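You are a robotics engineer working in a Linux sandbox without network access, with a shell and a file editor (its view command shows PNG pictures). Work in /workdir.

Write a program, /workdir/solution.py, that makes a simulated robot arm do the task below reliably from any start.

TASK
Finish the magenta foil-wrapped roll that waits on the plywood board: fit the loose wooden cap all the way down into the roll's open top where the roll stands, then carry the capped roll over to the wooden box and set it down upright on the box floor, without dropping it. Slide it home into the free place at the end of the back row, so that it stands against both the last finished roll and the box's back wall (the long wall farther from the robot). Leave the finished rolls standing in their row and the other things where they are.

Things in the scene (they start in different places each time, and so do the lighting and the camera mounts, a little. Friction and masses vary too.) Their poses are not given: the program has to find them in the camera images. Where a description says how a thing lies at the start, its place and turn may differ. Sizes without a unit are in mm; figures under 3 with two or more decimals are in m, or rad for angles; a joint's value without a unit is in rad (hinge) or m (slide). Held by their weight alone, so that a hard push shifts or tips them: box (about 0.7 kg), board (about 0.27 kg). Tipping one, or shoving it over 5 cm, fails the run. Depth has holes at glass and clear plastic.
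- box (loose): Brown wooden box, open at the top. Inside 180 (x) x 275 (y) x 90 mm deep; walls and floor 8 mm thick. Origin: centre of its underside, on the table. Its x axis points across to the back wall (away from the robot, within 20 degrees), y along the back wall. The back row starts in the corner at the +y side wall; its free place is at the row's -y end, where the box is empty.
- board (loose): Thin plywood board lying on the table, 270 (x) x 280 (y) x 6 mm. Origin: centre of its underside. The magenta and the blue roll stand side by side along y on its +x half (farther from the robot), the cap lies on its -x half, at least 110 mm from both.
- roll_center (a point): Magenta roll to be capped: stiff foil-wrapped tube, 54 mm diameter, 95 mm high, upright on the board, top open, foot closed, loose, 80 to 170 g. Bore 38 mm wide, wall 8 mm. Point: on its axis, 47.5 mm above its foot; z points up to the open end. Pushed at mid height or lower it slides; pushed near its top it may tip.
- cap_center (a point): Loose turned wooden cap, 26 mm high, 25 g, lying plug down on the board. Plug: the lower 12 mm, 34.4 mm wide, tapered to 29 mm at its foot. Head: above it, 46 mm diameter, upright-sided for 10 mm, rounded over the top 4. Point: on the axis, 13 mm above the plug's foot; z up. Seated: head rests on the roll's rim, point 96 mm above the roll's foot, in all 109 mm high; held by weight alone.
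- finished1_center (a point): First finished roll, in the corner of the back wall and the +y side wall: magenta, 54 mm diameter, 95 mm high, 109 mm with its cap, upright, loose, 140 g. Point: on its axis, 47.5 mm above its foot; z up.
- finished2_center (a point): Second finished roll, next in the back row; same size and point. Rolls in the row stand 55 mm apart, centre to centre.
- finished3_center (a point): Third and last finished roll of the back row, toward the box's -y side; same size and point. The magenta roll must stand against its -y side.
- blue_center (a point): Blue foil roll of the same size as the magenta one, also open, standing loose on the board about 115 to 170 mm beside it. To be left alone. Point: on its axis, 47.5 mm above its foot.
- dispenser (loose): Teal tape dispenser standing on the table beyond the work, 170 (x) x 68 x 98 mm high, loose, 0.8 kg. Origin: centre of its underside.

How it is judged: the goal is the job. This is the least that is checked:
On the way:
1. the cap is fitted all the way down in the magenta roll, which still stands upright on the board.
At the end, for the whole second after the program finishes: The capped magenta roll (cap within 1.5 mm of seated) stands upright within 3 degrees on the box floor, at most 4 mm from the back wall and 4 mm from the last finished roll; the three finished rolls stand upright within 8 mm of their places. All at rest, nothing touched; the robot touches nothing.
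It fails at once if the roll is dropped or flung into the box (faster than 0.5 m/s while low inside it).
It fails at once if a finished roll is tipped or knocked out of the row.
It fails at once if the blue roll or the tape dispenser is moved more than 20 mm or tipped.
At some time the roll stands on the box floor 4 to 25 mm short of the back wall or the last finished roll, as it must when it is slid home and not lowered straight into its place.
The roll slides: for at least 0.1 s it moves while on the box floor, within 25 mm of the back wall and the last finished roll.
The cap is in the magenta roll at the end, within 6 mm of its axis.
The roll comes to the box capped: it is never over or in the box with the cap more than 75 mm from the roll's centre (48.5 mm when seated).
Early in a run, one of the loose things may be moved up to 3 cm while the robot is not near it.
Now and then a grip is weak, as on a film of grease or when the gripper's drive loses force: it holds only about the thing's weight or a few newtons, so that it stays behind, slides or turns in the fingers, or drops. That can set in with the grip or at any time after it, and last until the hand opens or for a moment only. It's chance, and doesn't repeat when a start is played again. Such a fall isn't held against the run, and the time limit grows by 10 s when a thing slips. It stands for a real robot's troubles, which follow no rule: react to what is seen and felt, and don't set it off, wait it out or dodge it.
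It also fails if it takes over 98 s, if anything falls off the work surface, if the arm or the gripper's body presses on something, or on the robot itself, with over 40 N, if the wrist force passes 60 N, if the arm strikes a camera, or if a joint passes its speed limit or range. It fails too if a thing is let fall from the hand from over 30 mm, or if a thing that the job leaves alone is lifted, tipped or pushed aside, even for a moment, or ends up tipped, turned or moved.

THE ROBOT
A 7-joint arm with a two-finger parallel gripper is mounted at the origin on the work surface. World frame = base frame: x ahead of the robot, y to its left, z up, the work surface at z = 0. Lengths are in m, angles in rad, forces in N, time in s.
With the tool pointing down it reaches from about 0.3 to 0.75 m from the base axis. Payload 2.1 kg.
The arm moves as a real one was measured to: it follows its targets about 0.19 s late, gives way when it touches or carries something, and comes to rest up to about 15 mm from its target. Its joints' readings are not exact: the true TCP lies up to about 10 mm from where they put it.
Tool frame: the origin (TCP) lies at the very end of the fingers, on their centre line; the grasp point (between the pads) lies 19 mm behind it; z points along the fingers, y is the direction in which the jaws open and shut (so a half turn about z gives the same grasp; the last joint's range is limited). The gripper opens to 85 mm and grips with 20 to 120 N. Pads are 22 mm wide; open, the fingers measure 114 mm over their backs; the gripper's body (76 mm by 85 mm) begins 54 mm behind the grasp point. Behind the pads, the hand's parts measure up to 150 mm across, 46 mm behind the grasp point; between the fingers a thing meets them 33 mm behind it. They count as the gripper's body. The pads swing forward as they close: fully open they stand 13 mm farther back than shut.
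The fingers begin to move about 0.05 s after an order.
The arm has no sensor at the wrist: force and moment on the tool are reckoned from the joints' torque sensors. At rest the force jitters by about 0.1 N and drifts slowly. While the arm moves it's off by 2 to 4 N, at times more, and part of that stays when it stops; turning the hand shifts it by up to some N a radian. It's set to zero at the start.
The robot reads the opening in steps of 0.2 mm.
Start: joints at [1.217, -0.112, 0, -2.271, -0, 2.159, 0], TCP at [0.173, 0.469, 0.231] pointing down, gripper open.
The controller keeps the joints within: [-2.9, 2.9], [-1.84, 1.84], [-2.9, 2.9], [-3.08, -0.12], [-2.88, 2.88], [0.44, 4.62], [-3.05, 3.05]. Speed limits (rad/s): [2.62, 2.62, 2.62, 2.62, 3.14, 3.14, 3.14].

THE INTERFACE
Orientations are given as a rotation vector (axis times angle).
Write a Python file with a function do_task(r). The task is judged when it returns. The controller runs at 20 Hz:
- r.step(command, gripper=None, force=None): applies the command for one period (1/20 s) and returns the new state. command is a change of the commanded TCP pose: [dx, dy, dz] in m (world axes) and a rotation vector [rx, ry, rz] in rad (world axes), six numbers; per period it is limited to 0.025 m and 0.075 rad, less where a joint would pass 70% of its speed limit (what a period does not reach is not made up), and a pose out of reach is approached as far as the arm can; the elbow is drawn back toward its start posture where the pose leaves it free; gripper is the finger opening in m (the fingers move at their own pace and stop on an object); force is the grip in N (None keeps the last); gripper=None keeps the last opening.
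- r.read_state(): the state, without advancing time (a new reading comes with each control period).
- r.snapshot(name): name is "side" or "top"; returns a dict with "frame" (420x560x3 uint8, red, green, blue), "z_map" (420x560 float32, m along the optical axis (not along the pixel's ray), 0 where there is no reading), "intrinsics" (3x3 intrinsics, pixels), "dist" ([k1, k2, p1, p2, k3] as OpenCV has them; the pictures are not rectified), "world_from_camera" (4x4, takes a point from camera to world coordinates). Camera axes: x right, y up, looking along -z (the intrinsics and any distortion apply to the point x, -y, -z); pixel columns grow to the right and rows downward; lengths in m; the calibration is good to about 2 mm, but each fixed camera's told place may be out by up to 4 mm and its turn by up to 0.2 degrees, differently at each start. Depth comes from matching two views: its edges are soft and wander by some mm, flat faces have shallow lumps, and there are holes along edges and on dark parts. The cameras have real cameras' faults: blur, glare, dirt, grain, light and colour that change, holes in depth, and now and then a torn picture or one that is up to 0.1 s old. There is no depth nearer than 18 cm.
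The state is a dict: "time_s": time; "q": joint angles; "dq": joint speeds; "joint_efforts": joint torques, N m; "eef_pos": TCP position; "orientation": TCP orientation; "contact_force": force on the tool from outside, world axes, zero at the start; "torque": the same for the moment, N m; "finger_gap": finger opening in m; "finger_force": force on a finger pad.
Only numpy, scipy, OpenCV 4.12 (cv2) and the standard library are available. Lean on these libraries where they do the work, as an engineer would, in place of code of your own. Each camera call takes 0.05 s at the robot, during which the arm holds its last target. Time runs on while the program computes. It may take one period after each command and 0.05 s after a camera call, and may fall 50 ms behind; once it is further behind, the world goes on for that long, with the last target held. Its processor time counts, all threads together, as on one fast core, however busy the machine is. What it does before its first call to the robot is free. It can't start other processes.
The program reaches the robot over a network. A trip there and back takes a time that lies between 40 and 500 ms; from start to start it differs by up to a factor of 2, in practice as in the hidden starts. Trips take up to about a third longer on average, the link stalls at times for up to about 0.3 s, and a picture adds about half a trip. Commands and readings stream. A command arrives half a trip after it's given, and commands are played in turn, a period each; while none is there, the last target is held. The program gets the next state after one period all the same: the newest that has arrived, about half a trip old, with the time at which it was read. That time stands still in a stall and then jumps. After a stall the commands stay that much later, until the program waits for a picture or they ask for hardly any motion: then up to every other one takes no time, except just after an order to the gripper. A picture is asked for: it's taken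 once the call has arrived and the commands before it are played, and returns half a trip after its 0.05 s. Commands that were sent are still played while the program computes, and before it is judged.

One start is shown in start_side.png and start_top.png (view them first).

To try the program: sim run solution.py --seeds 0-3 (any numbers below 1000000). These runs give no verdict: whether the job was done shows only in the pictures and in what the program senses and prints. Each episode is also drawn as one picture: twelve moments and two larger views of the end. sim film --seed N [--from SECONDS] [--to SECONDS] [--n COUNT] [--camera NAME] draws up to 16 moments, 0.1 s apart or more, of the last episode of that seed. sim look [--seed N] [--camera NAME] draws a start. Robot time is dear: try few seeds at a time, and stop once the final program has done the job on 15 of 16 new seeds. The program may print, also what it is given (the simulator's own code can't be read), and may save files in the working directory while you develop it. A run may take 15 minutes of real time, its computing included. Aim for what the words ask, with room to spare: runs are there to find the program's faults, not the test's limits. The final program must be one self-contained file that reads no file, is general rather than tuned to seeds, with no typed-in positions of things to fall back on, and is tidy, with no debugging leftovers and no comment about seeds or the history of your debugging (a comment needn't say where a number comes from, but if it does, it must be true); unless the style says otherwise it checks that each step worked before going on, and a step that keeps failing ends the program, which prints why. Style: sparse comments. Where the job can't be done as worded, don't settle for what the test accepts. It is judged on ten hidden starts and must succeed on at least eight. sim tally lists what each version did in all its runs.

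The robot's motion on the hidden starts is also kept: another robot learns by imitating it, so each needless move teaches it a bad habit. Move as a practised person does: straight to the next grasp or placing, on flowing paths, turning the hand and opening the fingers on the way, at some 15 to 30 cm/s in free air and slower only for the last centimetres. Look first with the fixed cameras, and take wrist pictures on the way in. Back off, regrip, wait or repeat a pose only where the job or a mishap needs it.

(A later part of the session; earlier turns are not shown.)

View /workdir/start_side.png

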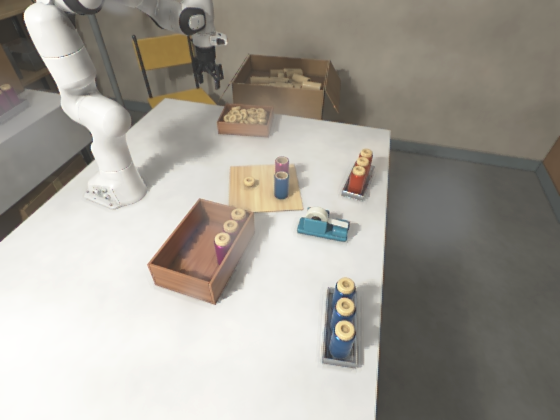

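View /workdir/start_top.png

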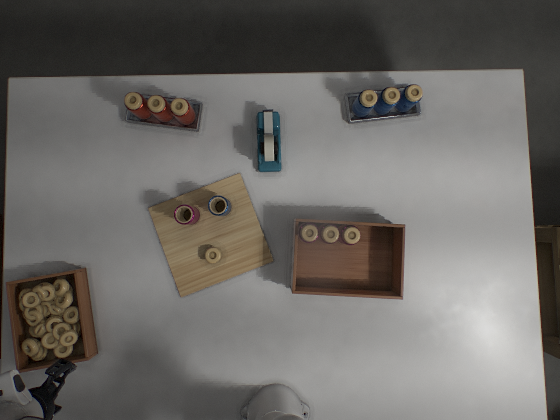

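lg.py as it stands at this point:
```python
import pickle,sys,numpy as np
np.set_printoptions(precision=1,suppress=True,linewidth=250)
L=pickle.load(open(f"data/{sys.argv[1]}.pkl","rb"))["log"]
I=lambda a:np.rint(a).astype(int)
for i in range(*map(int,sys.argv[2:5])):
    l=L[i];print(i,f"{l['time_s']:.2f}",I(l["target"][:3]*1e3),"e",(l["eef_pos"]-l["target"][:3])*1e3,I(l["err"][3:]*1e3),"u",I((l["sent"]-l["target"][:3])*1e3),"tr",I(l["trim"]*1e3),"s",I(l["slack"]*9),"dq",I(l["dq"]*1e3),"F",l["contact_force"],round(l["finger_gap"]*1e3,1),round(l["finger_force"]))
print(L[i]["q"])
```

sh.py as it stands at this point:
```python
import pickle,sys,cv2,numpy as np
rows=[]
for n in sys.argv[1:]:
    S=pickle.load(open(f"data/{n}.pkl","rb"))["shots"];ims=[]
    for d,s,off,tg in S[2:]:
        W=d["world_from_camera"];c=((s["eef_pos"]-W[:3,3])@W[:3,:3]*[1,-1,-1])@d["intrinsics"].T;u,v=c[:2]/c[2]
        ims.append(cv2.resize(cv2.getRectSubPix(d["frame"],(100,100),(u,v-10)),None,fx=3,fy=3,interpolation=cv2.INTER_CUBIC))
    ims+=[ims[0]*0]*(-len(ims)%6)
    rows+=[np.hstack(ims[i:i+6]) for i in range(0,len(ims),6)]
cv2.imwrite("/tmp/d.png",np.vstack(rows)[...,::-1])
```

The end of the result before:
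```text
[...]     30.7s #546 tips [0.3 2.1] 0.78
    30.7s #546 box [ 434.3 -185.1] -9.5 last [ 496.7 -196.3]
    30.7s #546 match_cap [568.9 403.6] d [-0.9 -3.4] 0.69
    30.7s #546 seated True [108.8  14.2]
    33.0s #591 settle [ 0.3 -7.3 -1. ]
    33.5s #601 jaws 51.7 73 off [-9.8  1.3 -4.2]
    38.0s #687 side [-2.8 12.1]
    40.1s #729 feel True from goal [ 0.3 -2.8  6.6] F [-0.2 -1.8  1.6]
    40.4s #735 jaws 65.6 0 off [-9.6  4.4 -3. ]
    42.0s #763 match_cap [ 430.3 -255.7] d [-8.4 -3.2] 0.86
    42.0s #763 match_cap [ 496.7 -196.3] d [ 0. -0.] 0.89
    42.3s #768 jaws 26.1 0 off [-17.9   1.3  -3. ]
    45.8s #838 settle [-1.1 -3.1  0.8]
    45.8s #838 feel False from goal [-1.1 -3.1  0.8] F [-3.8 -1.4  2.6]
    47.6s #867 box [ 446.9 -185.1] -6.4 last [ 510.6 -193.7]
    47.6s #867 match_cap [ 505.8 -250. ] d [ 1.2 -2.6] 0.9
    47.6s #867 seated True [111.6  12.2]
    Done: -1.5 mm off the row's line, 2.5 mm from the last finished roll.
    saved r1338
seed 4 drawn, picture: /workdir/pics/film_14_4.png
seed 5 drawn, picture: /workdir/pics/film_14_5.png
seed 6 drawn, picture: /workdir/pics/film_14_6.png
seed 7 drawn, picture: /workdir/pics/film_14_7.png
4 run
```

```bash
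cd /workdir; cat > fm.py <<'E'
import pickle,sys,numpy as np
for n in sys.argv[1:]:
    L=pickle.load(open(f"data/{n}.pkl","rb"))["log"];F=np.linalg.norm([l["contact_force"] for l in L],axis=1)
    print(n,[(int(i),int(F[i])) for i in np.where(F>8.5)[0]])
E
python3 fm.py r2471 r1338; python3 lg.py r1338 168 250 5|cut -c1-200;python3 lg.py r1338 490 600 6; python3 lg.py r1338 720 840 4; python3 sh.py r3878 r2471 r229 r1338
```

View /tmp/d.png

```text
r2471 [(156, 13)]
r1338 [(158, 64), (159, 15), (160, 9), (245, 8), (246, 9), (247, 9), (248, 10), (249, 10), (390, 8), (596, 17), (727, 16)]
168 9.44 [572 454 137] e [-1.  -3.5  8.9] [5 4 2] u [3 3 3] tr [ 1  1  0  1 -2  2] s [ 9 -3 -9 -1  9  9 -9] dq [  0   0 -21   4  45  -1  -7] F [-3.1 -1.6  1.5] 43.9 42
173 9.91 [573 448 136] e [-2.   1.   3.3] [ 1 -2  6] u [3 4 3] tr [ 1  3 -2  1 -2  3] s [ 2 -7 -9 -5  2  9 -1] dq [  3   8 -14   1  11   0  -2] F [-2.6 -1.9  1.2] 43.9 42
178 10.15 [577 425 132] e [-2.5 24.5  5.5] [-1  5  3] u [3 3 3] tr [ 1  3 -2  1 -2  3] s [-9 -9 -9 -9 -9  9  9] dq [  21  -47 -100 -209    2  233    2] F [-3.2 -1.2 -0.1] 43.9 42
183 10.41 [581 406 127] e [ 4.1 28.2  0.3] [ 3 20 -5] u [0 4 3] tr [ 0  3 -1  1 -1  3] s [ 7 -9 -9 -9  6  9  9] dq [  -4 -268 -114 -575    1  328   -2] F [-3.1 -0.6  0.4] 43.9 42
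188 10.64 [582 403 121] e [ 6.7 12.6  3.7] [ 7 21 -2] u [-2  3  4] tr [-1  2  0  1  0  3] s [ 9 -9 -9 -9  9  9  9] dq [ -47 -254   -2 -452   -1  199    1] F [-2.7 -1.6  0.8] 43.9 42
193 10.91 [582 402 119] e [3.7 2.6 2.2] [ 3 11  1] u [-4  2  4] tr [-3  1  0  1  2  3] s [ 9 -9 -9 -9  9  9  9] dq [  -1  -91   -1 -202    0  102    2] F [-2.1 -1.2  0.7] 43.9 42
198 11.15 [582 402 119] e [ 1.3 -0.9 -0.9] [ 3  4 -2] u [-3  2  4] tr [-3  1  0  2  2  2] s [ 7  0 -9 -1  9  1  2] dq [  0 -44   0 -83   0  34  -3] F [-2.6 -1.7  0.8] 43.9 42
203 11.37 [582 402 119] e [ 0.6 -1.9 -0.7] [ 3  2 -2] u [-1  3  4] tr [-2  2  0  2  2  2] s [ 1  9 -9  9  9 -9 -9] dq [ 1 -1  1  2  5  1  1] F [-1.6 -2.3  0.5] 43.9 42
208 11.65 [582 402 119] e [ 0.4 -1.7 -0.8] [ 2  2 -2] u [-1  3  4] tr [-2  3  0  2  2  2] s [-2  9 -8  9  9 -9 -9] dq [ 0  4  0  0  1 -1  2] F [-1.  -3.   0.4] 43.9 42
213 11.91 [582 402 119] e [ 0.3 -1.6 -0.9] [ 1  2 -1] u [0 3 4] tr [-2  3  0  2  2  2] s [-3  9 -9  9  9 -9 -9] dq [ 1  0 -3 -1  8  0  0] F [-1.5 -2.7  0.1] 43.9 42
218 12.16 [582 402 119] e [-0.1 -1.3 -1.1] [ 0  0 -1] u [0 4 4] tr [-2  3  0  2  2  1] s [-1  9 -9  9  9 -9 -9] dq [-2 -1 -1  0  8  0  0] F [-1.2 -2.8  0.1] 43.9 42
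223 12.40 [582 402 119] e [-0.1 -1.5 -1.1] [-1  0  1] u [-1  4  5] tr [-1  3  1  2  2  2] s [ 4  9 -9  9  9 -9 -9] dq [ 1 -1 -3  1  7 -2  2] F [-1.7 -2.7  0.2] 43.9 42
228 12.65 [582 402 116] e [ 0.  -1.5  2.7] [-2  0  2] u [2 7 2] tr [-1  4  1  2  2  2] s [ 9  9 -9  9  9  5  2] dq [-1 -1 -2  1  5  1 -1] F [-1.6 -1.8  0.5] 43.9 42
233 12.91 [582 402 109] e [-0.  -1.1  9.2] [-2  0  2] u [0 6 0] tr [-1  4  1  1  2  2] s [ 9  9 -9 -4  9  9  9] dq [ 6  0 -6  0  2 -1  0] F [-1.5 -1.2  0.5] 43.9 42
238 13.15 [582 402 103] e [-0.8 -0.5 14.8] [-2  0  1] u [-1  5 -2] tr [-1  4 -1  1  2  2] s [ 9  9 -9 -9  9  9  9] dq [ 13  18 -13   0  16  11  -2] F [-2.5 -1.5  1.1] 43.9 42
243 13.41 [581 402 115] e [-0. -0.  0.] [0 0 0] u [-2  4  0] tr [-1  3 -2  1  1  2] s [ 9  1 -9 -9  9  6  4] dq [ 14   1 -14  -8   0   9  -1] F [-3.  -2.3  5.8] 43.9 42
248 13.64 [581 402 131] e [  0.1  -0.3 -15.6] [ 2  1 -1] u [-3  3  8] tr [-1  3 -1  1  2  2] s [ 9 -9 -9  3  9 -9 -9] dq [ 6 -1 -8 -5 -1  8 -2] F [-3.6 -2.1  9.2] 43.9 43
[ 0.9  0.9 -0.2 -1.1 -0.3  1.7  2.2]
490 27.70 [583 403 119] e [-1.9 -5.6 -2.3] [-11  -6   1] u [23 32  3] tr [ 22  30   0 -18  16 -18] s [ 9  9  1  9 -9 -9  9] dq [  2  -2  -1 -16 -12  -3   0] F [-2.4 -2.6  0.4] 43.9 42
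496 27.99 [583 403 119] e [-3.1 -3.6 -2.1] [-6 -5 -5] u [24 32  4] tr [ 23  30   0 -18  15 -18] s [ 8  9 -1  9 -4 -9  8] dq [13  3  0 -1 -8 -3  4] F [-1.9 -2.6  0.5] 43.9 42
502 28.30 [583 403 119] e [-3.4 -3.2 -2. ] [-6 -5 -7] u [25 31  4] tr [ 24  30   1 -19  15 -19] s [-5  9 -8  9  6 -9  3] dq [ 1 -1  1  0  2  1  0] F [-2.4 -2.2  1.1] 43.9 42
508 28.59 [583 403 119] e [-2.4 -4.3 -1.8] [-6 -4 -5] u [26 31  4] tr [ 24  30   1 -19  14 -20] s [-9  9 -7  9  9 -9  4] dq [-18   1  -1   8  -1  -2   0] F [-2.3 -1.3  0. ] 43.9 42
514 28.90 [583 403 119] e [-0.3 -5.8 -0.9] [-7 -3 -1] u [24 33  4] tr [ 24  30   1 -20  14 -20] s [ 3  9  9  9  5 -9  9] dq [ 0  3  2  3  1 -2  1] F [-2.9 -1.2  0.1] 43.9 42
520 29.20 [583 403 118] e [-1.7 -4.3  0.1] [-9 -3  0] u [24 32  4] tr [ 24  30   1 -21  14 -20] s [ 7  9  9  9 -4 -8  9] dq [ 1 -1 14 -1  0 -4  8] F [-2.  -1.4 -0.1] 43.9 42
526 29.49 [583 403 111] e [-2.4 -3.5  7.1] [-9 -5 -1] u [29 33  2] tr [ 24  30   1 -22  13 -20] s [-9  9  9  9 -9  9  9] dq [  0   2   1  -1 -31   1   2] F [-2.3 -1.4  0.5] 43.9 42
532 29.78 [583 403 103] e [-2.1 -4.8 11.1] [-3 -2 -2] u [29 34  1] tr [ 24  30   0 -22  13 -20] s [-9  9  9  9 -4  9  9] dq [ 0 43  0  0 -4 27 18] F [-3.1 -1.9  1.1] 43.9 42
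538 30.10 [582 399 109] e [0.6 0.1 0. ] [ 0  2 -2] u [28 33  1] tr [ 25  30   0 -22  13 -21] s [-6  5  6  5  1  9  5] dq [-2  0  0  0  1  8 16] F [-3.4 -1.3  4.6] 43.9 44
544 30.38 [582 399 109] e [ 1.6 -1.7 -0.7] [-2  3  1] u [28 33  1] tr [ 25  30   0 -22  13 -21] s [-9  4  9  5 -4  8  8] dq [-17   0   1 -14   1   7   3] F [-2.5 -1.9  0.4] 63.1 0
550 31.00 [582 398 104] e [ 2.3 -2.8  3.8] [-1  2  4] u [24 30  5] tr [ 24  30   0 -21  14 -20] s [-9 -9  9 -9  9  9 -8] dq [ 0  1  1 -9 -1 21  2] F [-3.2 -1.   0.8] 72.0 0
556 31.32 [581 398  89] e [ 3.9 -3.5 13.6] [ 2 10  0] u [23 30  5] tr [ 23  30   1 -21  15 -20] s [-9 -9  9 -9  9  9 -9] dq [-210 -129  135 -226  200  304 -144] F [-3.1 -1.3  1.9] 72.0 0
562 31.62 [581 398  78] e [ 5.9 -7.7 10.3] [ 8 12  5] u [23 30  2] tr [ 22  30   1 -21  15 -19] s [-9  1  9 -9  6  9 -1] dq [-235 -102  143 -226  218  288 -182] F [-2.6 -2.3  1.7] 72.0 0
568 31.91 [581 398  76] e [  3.8 -10.4   1.6] [ 9 12  8] u [23 33  3] tr [ 21  30   0 -19  17 -18] s [-3  9  9  9 -2 -6  9] dq [  3   1  38 -86  -1  83  -1] F [-2.4 -3.   0.6] 72.0 0
574 32.22 [581 398  76] e [-1.  -6.4 -1.1] [ 8  8 -1] u [24 32  4] tr [ 21  30   1 -18  18 -18] s [-9  9  9  9  9 -9 -9] dq [ 2 -1 10 -1  0  0 -1] F [-1.9 -2.3  1.1] 72.0 0
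580 32.51 [581 398  76] e [-0.9 -6.8 -1.4] [7 6 0] u [25 32  4] tr [ 22  30   1 -17  19 -19] s [-9  9  9  9  9 -9 -9] dq [-21   0  14  -2   1   0   1] F [-2.9 -2.   0.8] 72.0 0
586 32.83 [581 398  76] e [ 0.1 -7.5 -1.2] [5 5 3] u [25 32  4] tr [ 23  30   1 -16  19 -18] s [-9  9  9  9  9 -9 -8] dq [-9 -2  6  5  0  0 -3] F [-2.3 -2.5  0.8] 72.0 0
592 33.12 [581 398  76] e [ 0.3 -7.2 -0.9] [3 5 3] u [25 32  4] tr [ 23  30   1 -16  19 -18] s [-9  9  9  9  8 -9 -6] dq [-4 -1  2  1 -2 -1  0] F [-2.5 -2.4  0.1] 72.0 0
598 33.41 [581 398  76] e [ 1.2 -5.8  1.4] [0 7 3] u [25 31  5] tr [ 23  30   1 -16  19 -18] s [-9  8  9  9  1 -9 -3] dq [-1 -4  4 -1  2 -7  2] F [-1.7 -2.4  0.1] 51.7 73
[ 0.8  0.7 -0.2 -1.5 -0.2  2.1  2. ]
720 39.74 [ 459 -254   77] e [-4.7 -2.  10.7] [ -7 -31  -1] u [33 26  2] tr [ 27  30   1 -22   3 -16] s [-9  9  9  9  9  9 -9] dq [-154   69  172   21  100   60  -90] F [-0.8 -2.7  0.3] 51.7 73
724 39.95 [ 459 -254   72] e [-2.  -2.9 11. ] [ -6 -27  -1] u [31 27  1] tr [ 27  30   1 -23   1 -16] s [-9  9  9  2  9  9 -9] dq [-153  101  180   34  130   75 -108] F [-1.  -2.1  0.6] 51.7 73
728 40.15 [ 458 -257   77] e [1.4 0.2 0.2] [ -5 -24  -2] u [26 29  3] tr [ 27  30   0 -23   0 -16] s [-9  2  5 -9  5  5 -5] dq [-137   19  174    3  106   77  -86] F [-0.2 -1.8  1.6] 51.7 73
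732 40.35 [ 458 -257   77] e [ 2.3 -0.4  0.2] [ -4 -14  -1] u [26 30  4] tr [ 27  30   0 -23   0 -16] s [-9 -5  9 -9 -9  9  9] dq [-86   3  59  -5   3  -9  -1] F [-0.4 -1.3  0.1] 54.2 0
736 40.55 [ 457 -257   77] e [ 1.6 -3.2 -0. ] [ -4 -14   4] u [25 31  5] tr [ 27  30   0 -23  -1 -16] s [-9 -9  9 -9 -1  9  1] dq [-55   3  40   0 -71  -2   6] F [-1.  -2.3  0.3] 66.0 0
740 40.75 [ 443 -257   78] e [15.6 -3.  -0.9] [ -2 -16  -2] u [24 30  5] tr [ 26  30   1 -23  -2 -16] s [-9 -9  9 -9  9  9 -9] dq [-111    2  100    0    2   -1    2] F [-0.5 -2.3 -0. ] 66.0 0
744 40.92 [ 423 -257   79] e [32.4 -3.7 -2.6] [ -5 -16   2] u [24 30  5] tr [ 26  30   1 -23  -3 -16] s [-9 -9  9 -9  9  9 -9] dq [-159  -59   98  -99   -3   19  -66] F [ 0.6 -1.3  1.2] 66.0 0
748 41.15 [ 406 -257   80] e [31.2 -6.4 -4.6] [ -5 -20   2] u [24 30  5] tr [ 26  30   1 -23  -3 -16] s [-9 -9  9 -9  9  9 -9] dq [-158 -179   32 -242   65   28 -197] F [ 0.3 -3.   0.1] 66.0 0
752 41.34 [ 402 -257   80] e [14.9 -7.7 -3.8] [ -5 -21   2] u [24 30  6] tr [ 26  30   1 -24  -4 -16] s [-9 -9  9 -9  5  9 -4] dq [-120 -206    8 -240   63   14 -178] F [-1.1 -2.4  0.2] 66.0 0
756 41.55 [ 402 -257   80] e [ 0.9 -7.1 -1.2] [ -5 -20   2] u [24 31  6] tr [ 26  30   1 -24  -4 -16] s [-9 -9  9 -9  9  9  5] dq [ -53 -113   30 -106    0    5   -1] F [-2.  -2.1 -0.1] 66.0 0
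760 41.75 [ 402 -257   80] e [-0.5 -4.9  0.8] [ -4 -17   2] u [24 30  5] tr [ 26  30   1 -24  -6 -15] s [-9 -7  9 -9  9  9 -9] dq [-19 -18  43 -20  17  16   0] F [-0.6 -2.5 -0.4] 66.0 0
764 42.02 [ 402 -257   80] e [-0.4 -4.   0.7] [ -3 -15   0] u [24 30  3] tr [ 26  30   1 -24  -6 -15] s [-9  0  9 -9  7  9 -7] dq [-34   2  33  -1  24   3 -36] F [-0.7 -3.1 -1.2] 60.2 0
768 42.37 [ 402 -257   80] e [-0.9 -4.1  0.6] [ -3 -14  -1] u [25 29  1] tr [ 26  30   1 -24  -7 -15] s [-7  4  9 -9  8  9 -9] dq [-1  0  2 -1  1  0 -2] F [-1.2 -3.6 -0.3] 26.1 0
772 42.54 [ 403 -257   72] e [-1.5 -4.   8.6] [ -3 -14  -2] u [30 27  0] tr [ 26  30   1 -25  -8 -16] s [-1  9  9  5  9  9 -9] dq [-19   1  19   1  -1   4  -1] F [-1.3 -3.4 -0.3] 26.1 0
776 42.77 [ 404 -257   56] e [-2.8 -4.  24.3] [ -3 -14  -2] u [31 26  0] tr [ 26  30   1 -25  -9 -16] s [-9  9  9  9  9  9 -9] dq [-31   6  43  -3  43  10 -32] F [-1.8 -3.6 -0.1] 26.1 0
780 42.97 [ 409 -257   46] e [-6.7 -3.8 31.2] [ -3 -10  -1] u [31 26  0] tr [ 26  30   0 -25  -9 -16] s [-9  9  9  9  9  9 -9] dq [ -50  116  109   14  323  116 -266] F [-1.7 -2.8  1.3] 26.1 0
784 43.15 [ 418 -256   46] e [-16.1  -4.3  20.6] [-2 -5  0] u [31 26  0] tr [ 26  30   0 -25  -9 -16] s [-9  9  9  9 -7  9  7] dq [ -99  247  174   68  413  158 -357] F [-1.9 -2.5  1.1] 26.1 0
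788 43.36 [ 428 -255   46] e [-23.8  -5.3   5.9] [-2 -9 -1] u [31 26 -1] tr [ 26  30   0 -25  -9 -16] s [-9  9  9  9 -9  9  9] dq [-38 205  91 110  -2  71  -1] F [-2.8 -1.7  1.1] 26.1 0
792 43.36 [ 438 -254   46] e [-33.8  -6.3   5.9] [ -2 -11  -1] u [31 27 -2] tr [ 26  30  -1 -25 -10 -16] s [-9  9  9  9 -9  9  9] dq [-38 205  91 110  -2  71  -1] F [-2.8 -1.7  1.1] 26.1 0
796 43.77 [ 448 -253   46] e [-24.2  -6.8   1.7] [-2 -9 -5] u [32 27 -2] tr [ 26  30  -1 -25 -10 -16] s [ 3  9  9  9 -9  9  9] dq [ -1  72  43  88 -85   0 125] F [-1.2 -2.2  1.2] 26.1 0
800 43.97 [ 458 -252   46] e [-25.3  -7.1   1.7] [-2 -8 -5] u [33 28 -2] tr [ 27  30  -1 -25 -10 -17] s [ 9  9  9  9 -9  9  9] dq [   3   76   43   99 -130    2  165] F [-1.7 -2.   0.5] 26.1 0
804 44.16 [ 465 -251   46] e [-22.1  -6.5   1.6] [-2 -8 -5] u [33 27 -2] tr [ 27  30  -1 -25 -11 -17] s [-1  9  9  9 -9  9  9] dq [   1   83   52  106 -151    2  192] F [-1.6 -1.7  1.7] 26.1 0
808 44.36 [ 468 -251   46] e [-15.3  -5.3   1.5] [-2 -7 -5] u [33 27 -2] tr [ 27  30  -2 -25 -11 -18] s [-9  9  9  9 -9  9  9] dq [  17   78   28  107 -147    1  187] F [-1.5 -2.5  1.1] 26.1 0
812 44.57 [ 472 -251   46] e [-11.5  -4.8   1.1] [-1 -7 -5] u [33 27 -2] tr [ 28  30  -2 -25 -11 -18] s [-9  9  9  9 -9  9  9] dq [ -1  21   8  28 -88  -4  95] F [-4.2 -1.7  2.9] 26.1 2
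816 44.76 [ 475 -251   46] e [-12.9  -4.8   1.2] [ 0 -9 -3] u [35 28 -2] tr [ 29  30  -2 -25 -12 -18] s [ 7  9  9  9 -9  9  9] dq [ -1  17  10  24 -70   2  79] F [-4.7 -2.7  2.8] 26.1 2
820 44.94 [ 477 -251   46] e [-11.1  -4.5   1.3] [  1 -10  -3] u [36 28 -2] tr [ 30  30  -2 -25 -13 -19] s [-1  9  9  9 -9  9  9] dq [-14  29  27  42 -83   1  88] F [-4.6 -3.1  2.9] 26.1 2
824 45.17 [ 477 -251   46] e [-5.8 -3.6  1.1] [  2 -10  -4] u [36 27 -2] tr [ 30  30  -2 -25 -13 -19] s [-9  9  9  9 -9  9  9] dq [-11  40  32  56 -89  -1 103] F [-4.5 -2.3  1.9] 26.1 1
828 45.37 [ 477 -251   46] e [-1.8 -3.1  0.8] [  1 -10  -4] u [30 30 -1] tr [ 30  30  -2 -25 -14 -19] s [-9  3  9 -6 -9  9  8] dq [-55  23  57  27 -39   0  38] F [-4.  -1.9  3.6] 26.1 2
832 45.55 [ 477 -251   46] e [-1.1 -3.2  0.8] [ 0 -9 -4] u [28 30  4] tr [ 29  30  -2 -25 -15 -19] s [-9 -9  9 -9 -9  9  6] dq [-70   0  62   1 -25   2  16] F [-4.3 -1.2  3.7] 26.1 2
836 45.76 [ 477 -251   46] e [-1.1 -3.1  0.8] [-2 -8 -3] u [28 31  4] tr [ 29  30  -2 -25 -15 -20] s [-9 -9  9 -9 -9  9  9] dq [-69   0  64  -3 -13   6   1] F [-3.8 -1.   2.3] 26.1 1
[-0.6  0.3  0.1 -2.5  0.6  2.9 -1. ]
```

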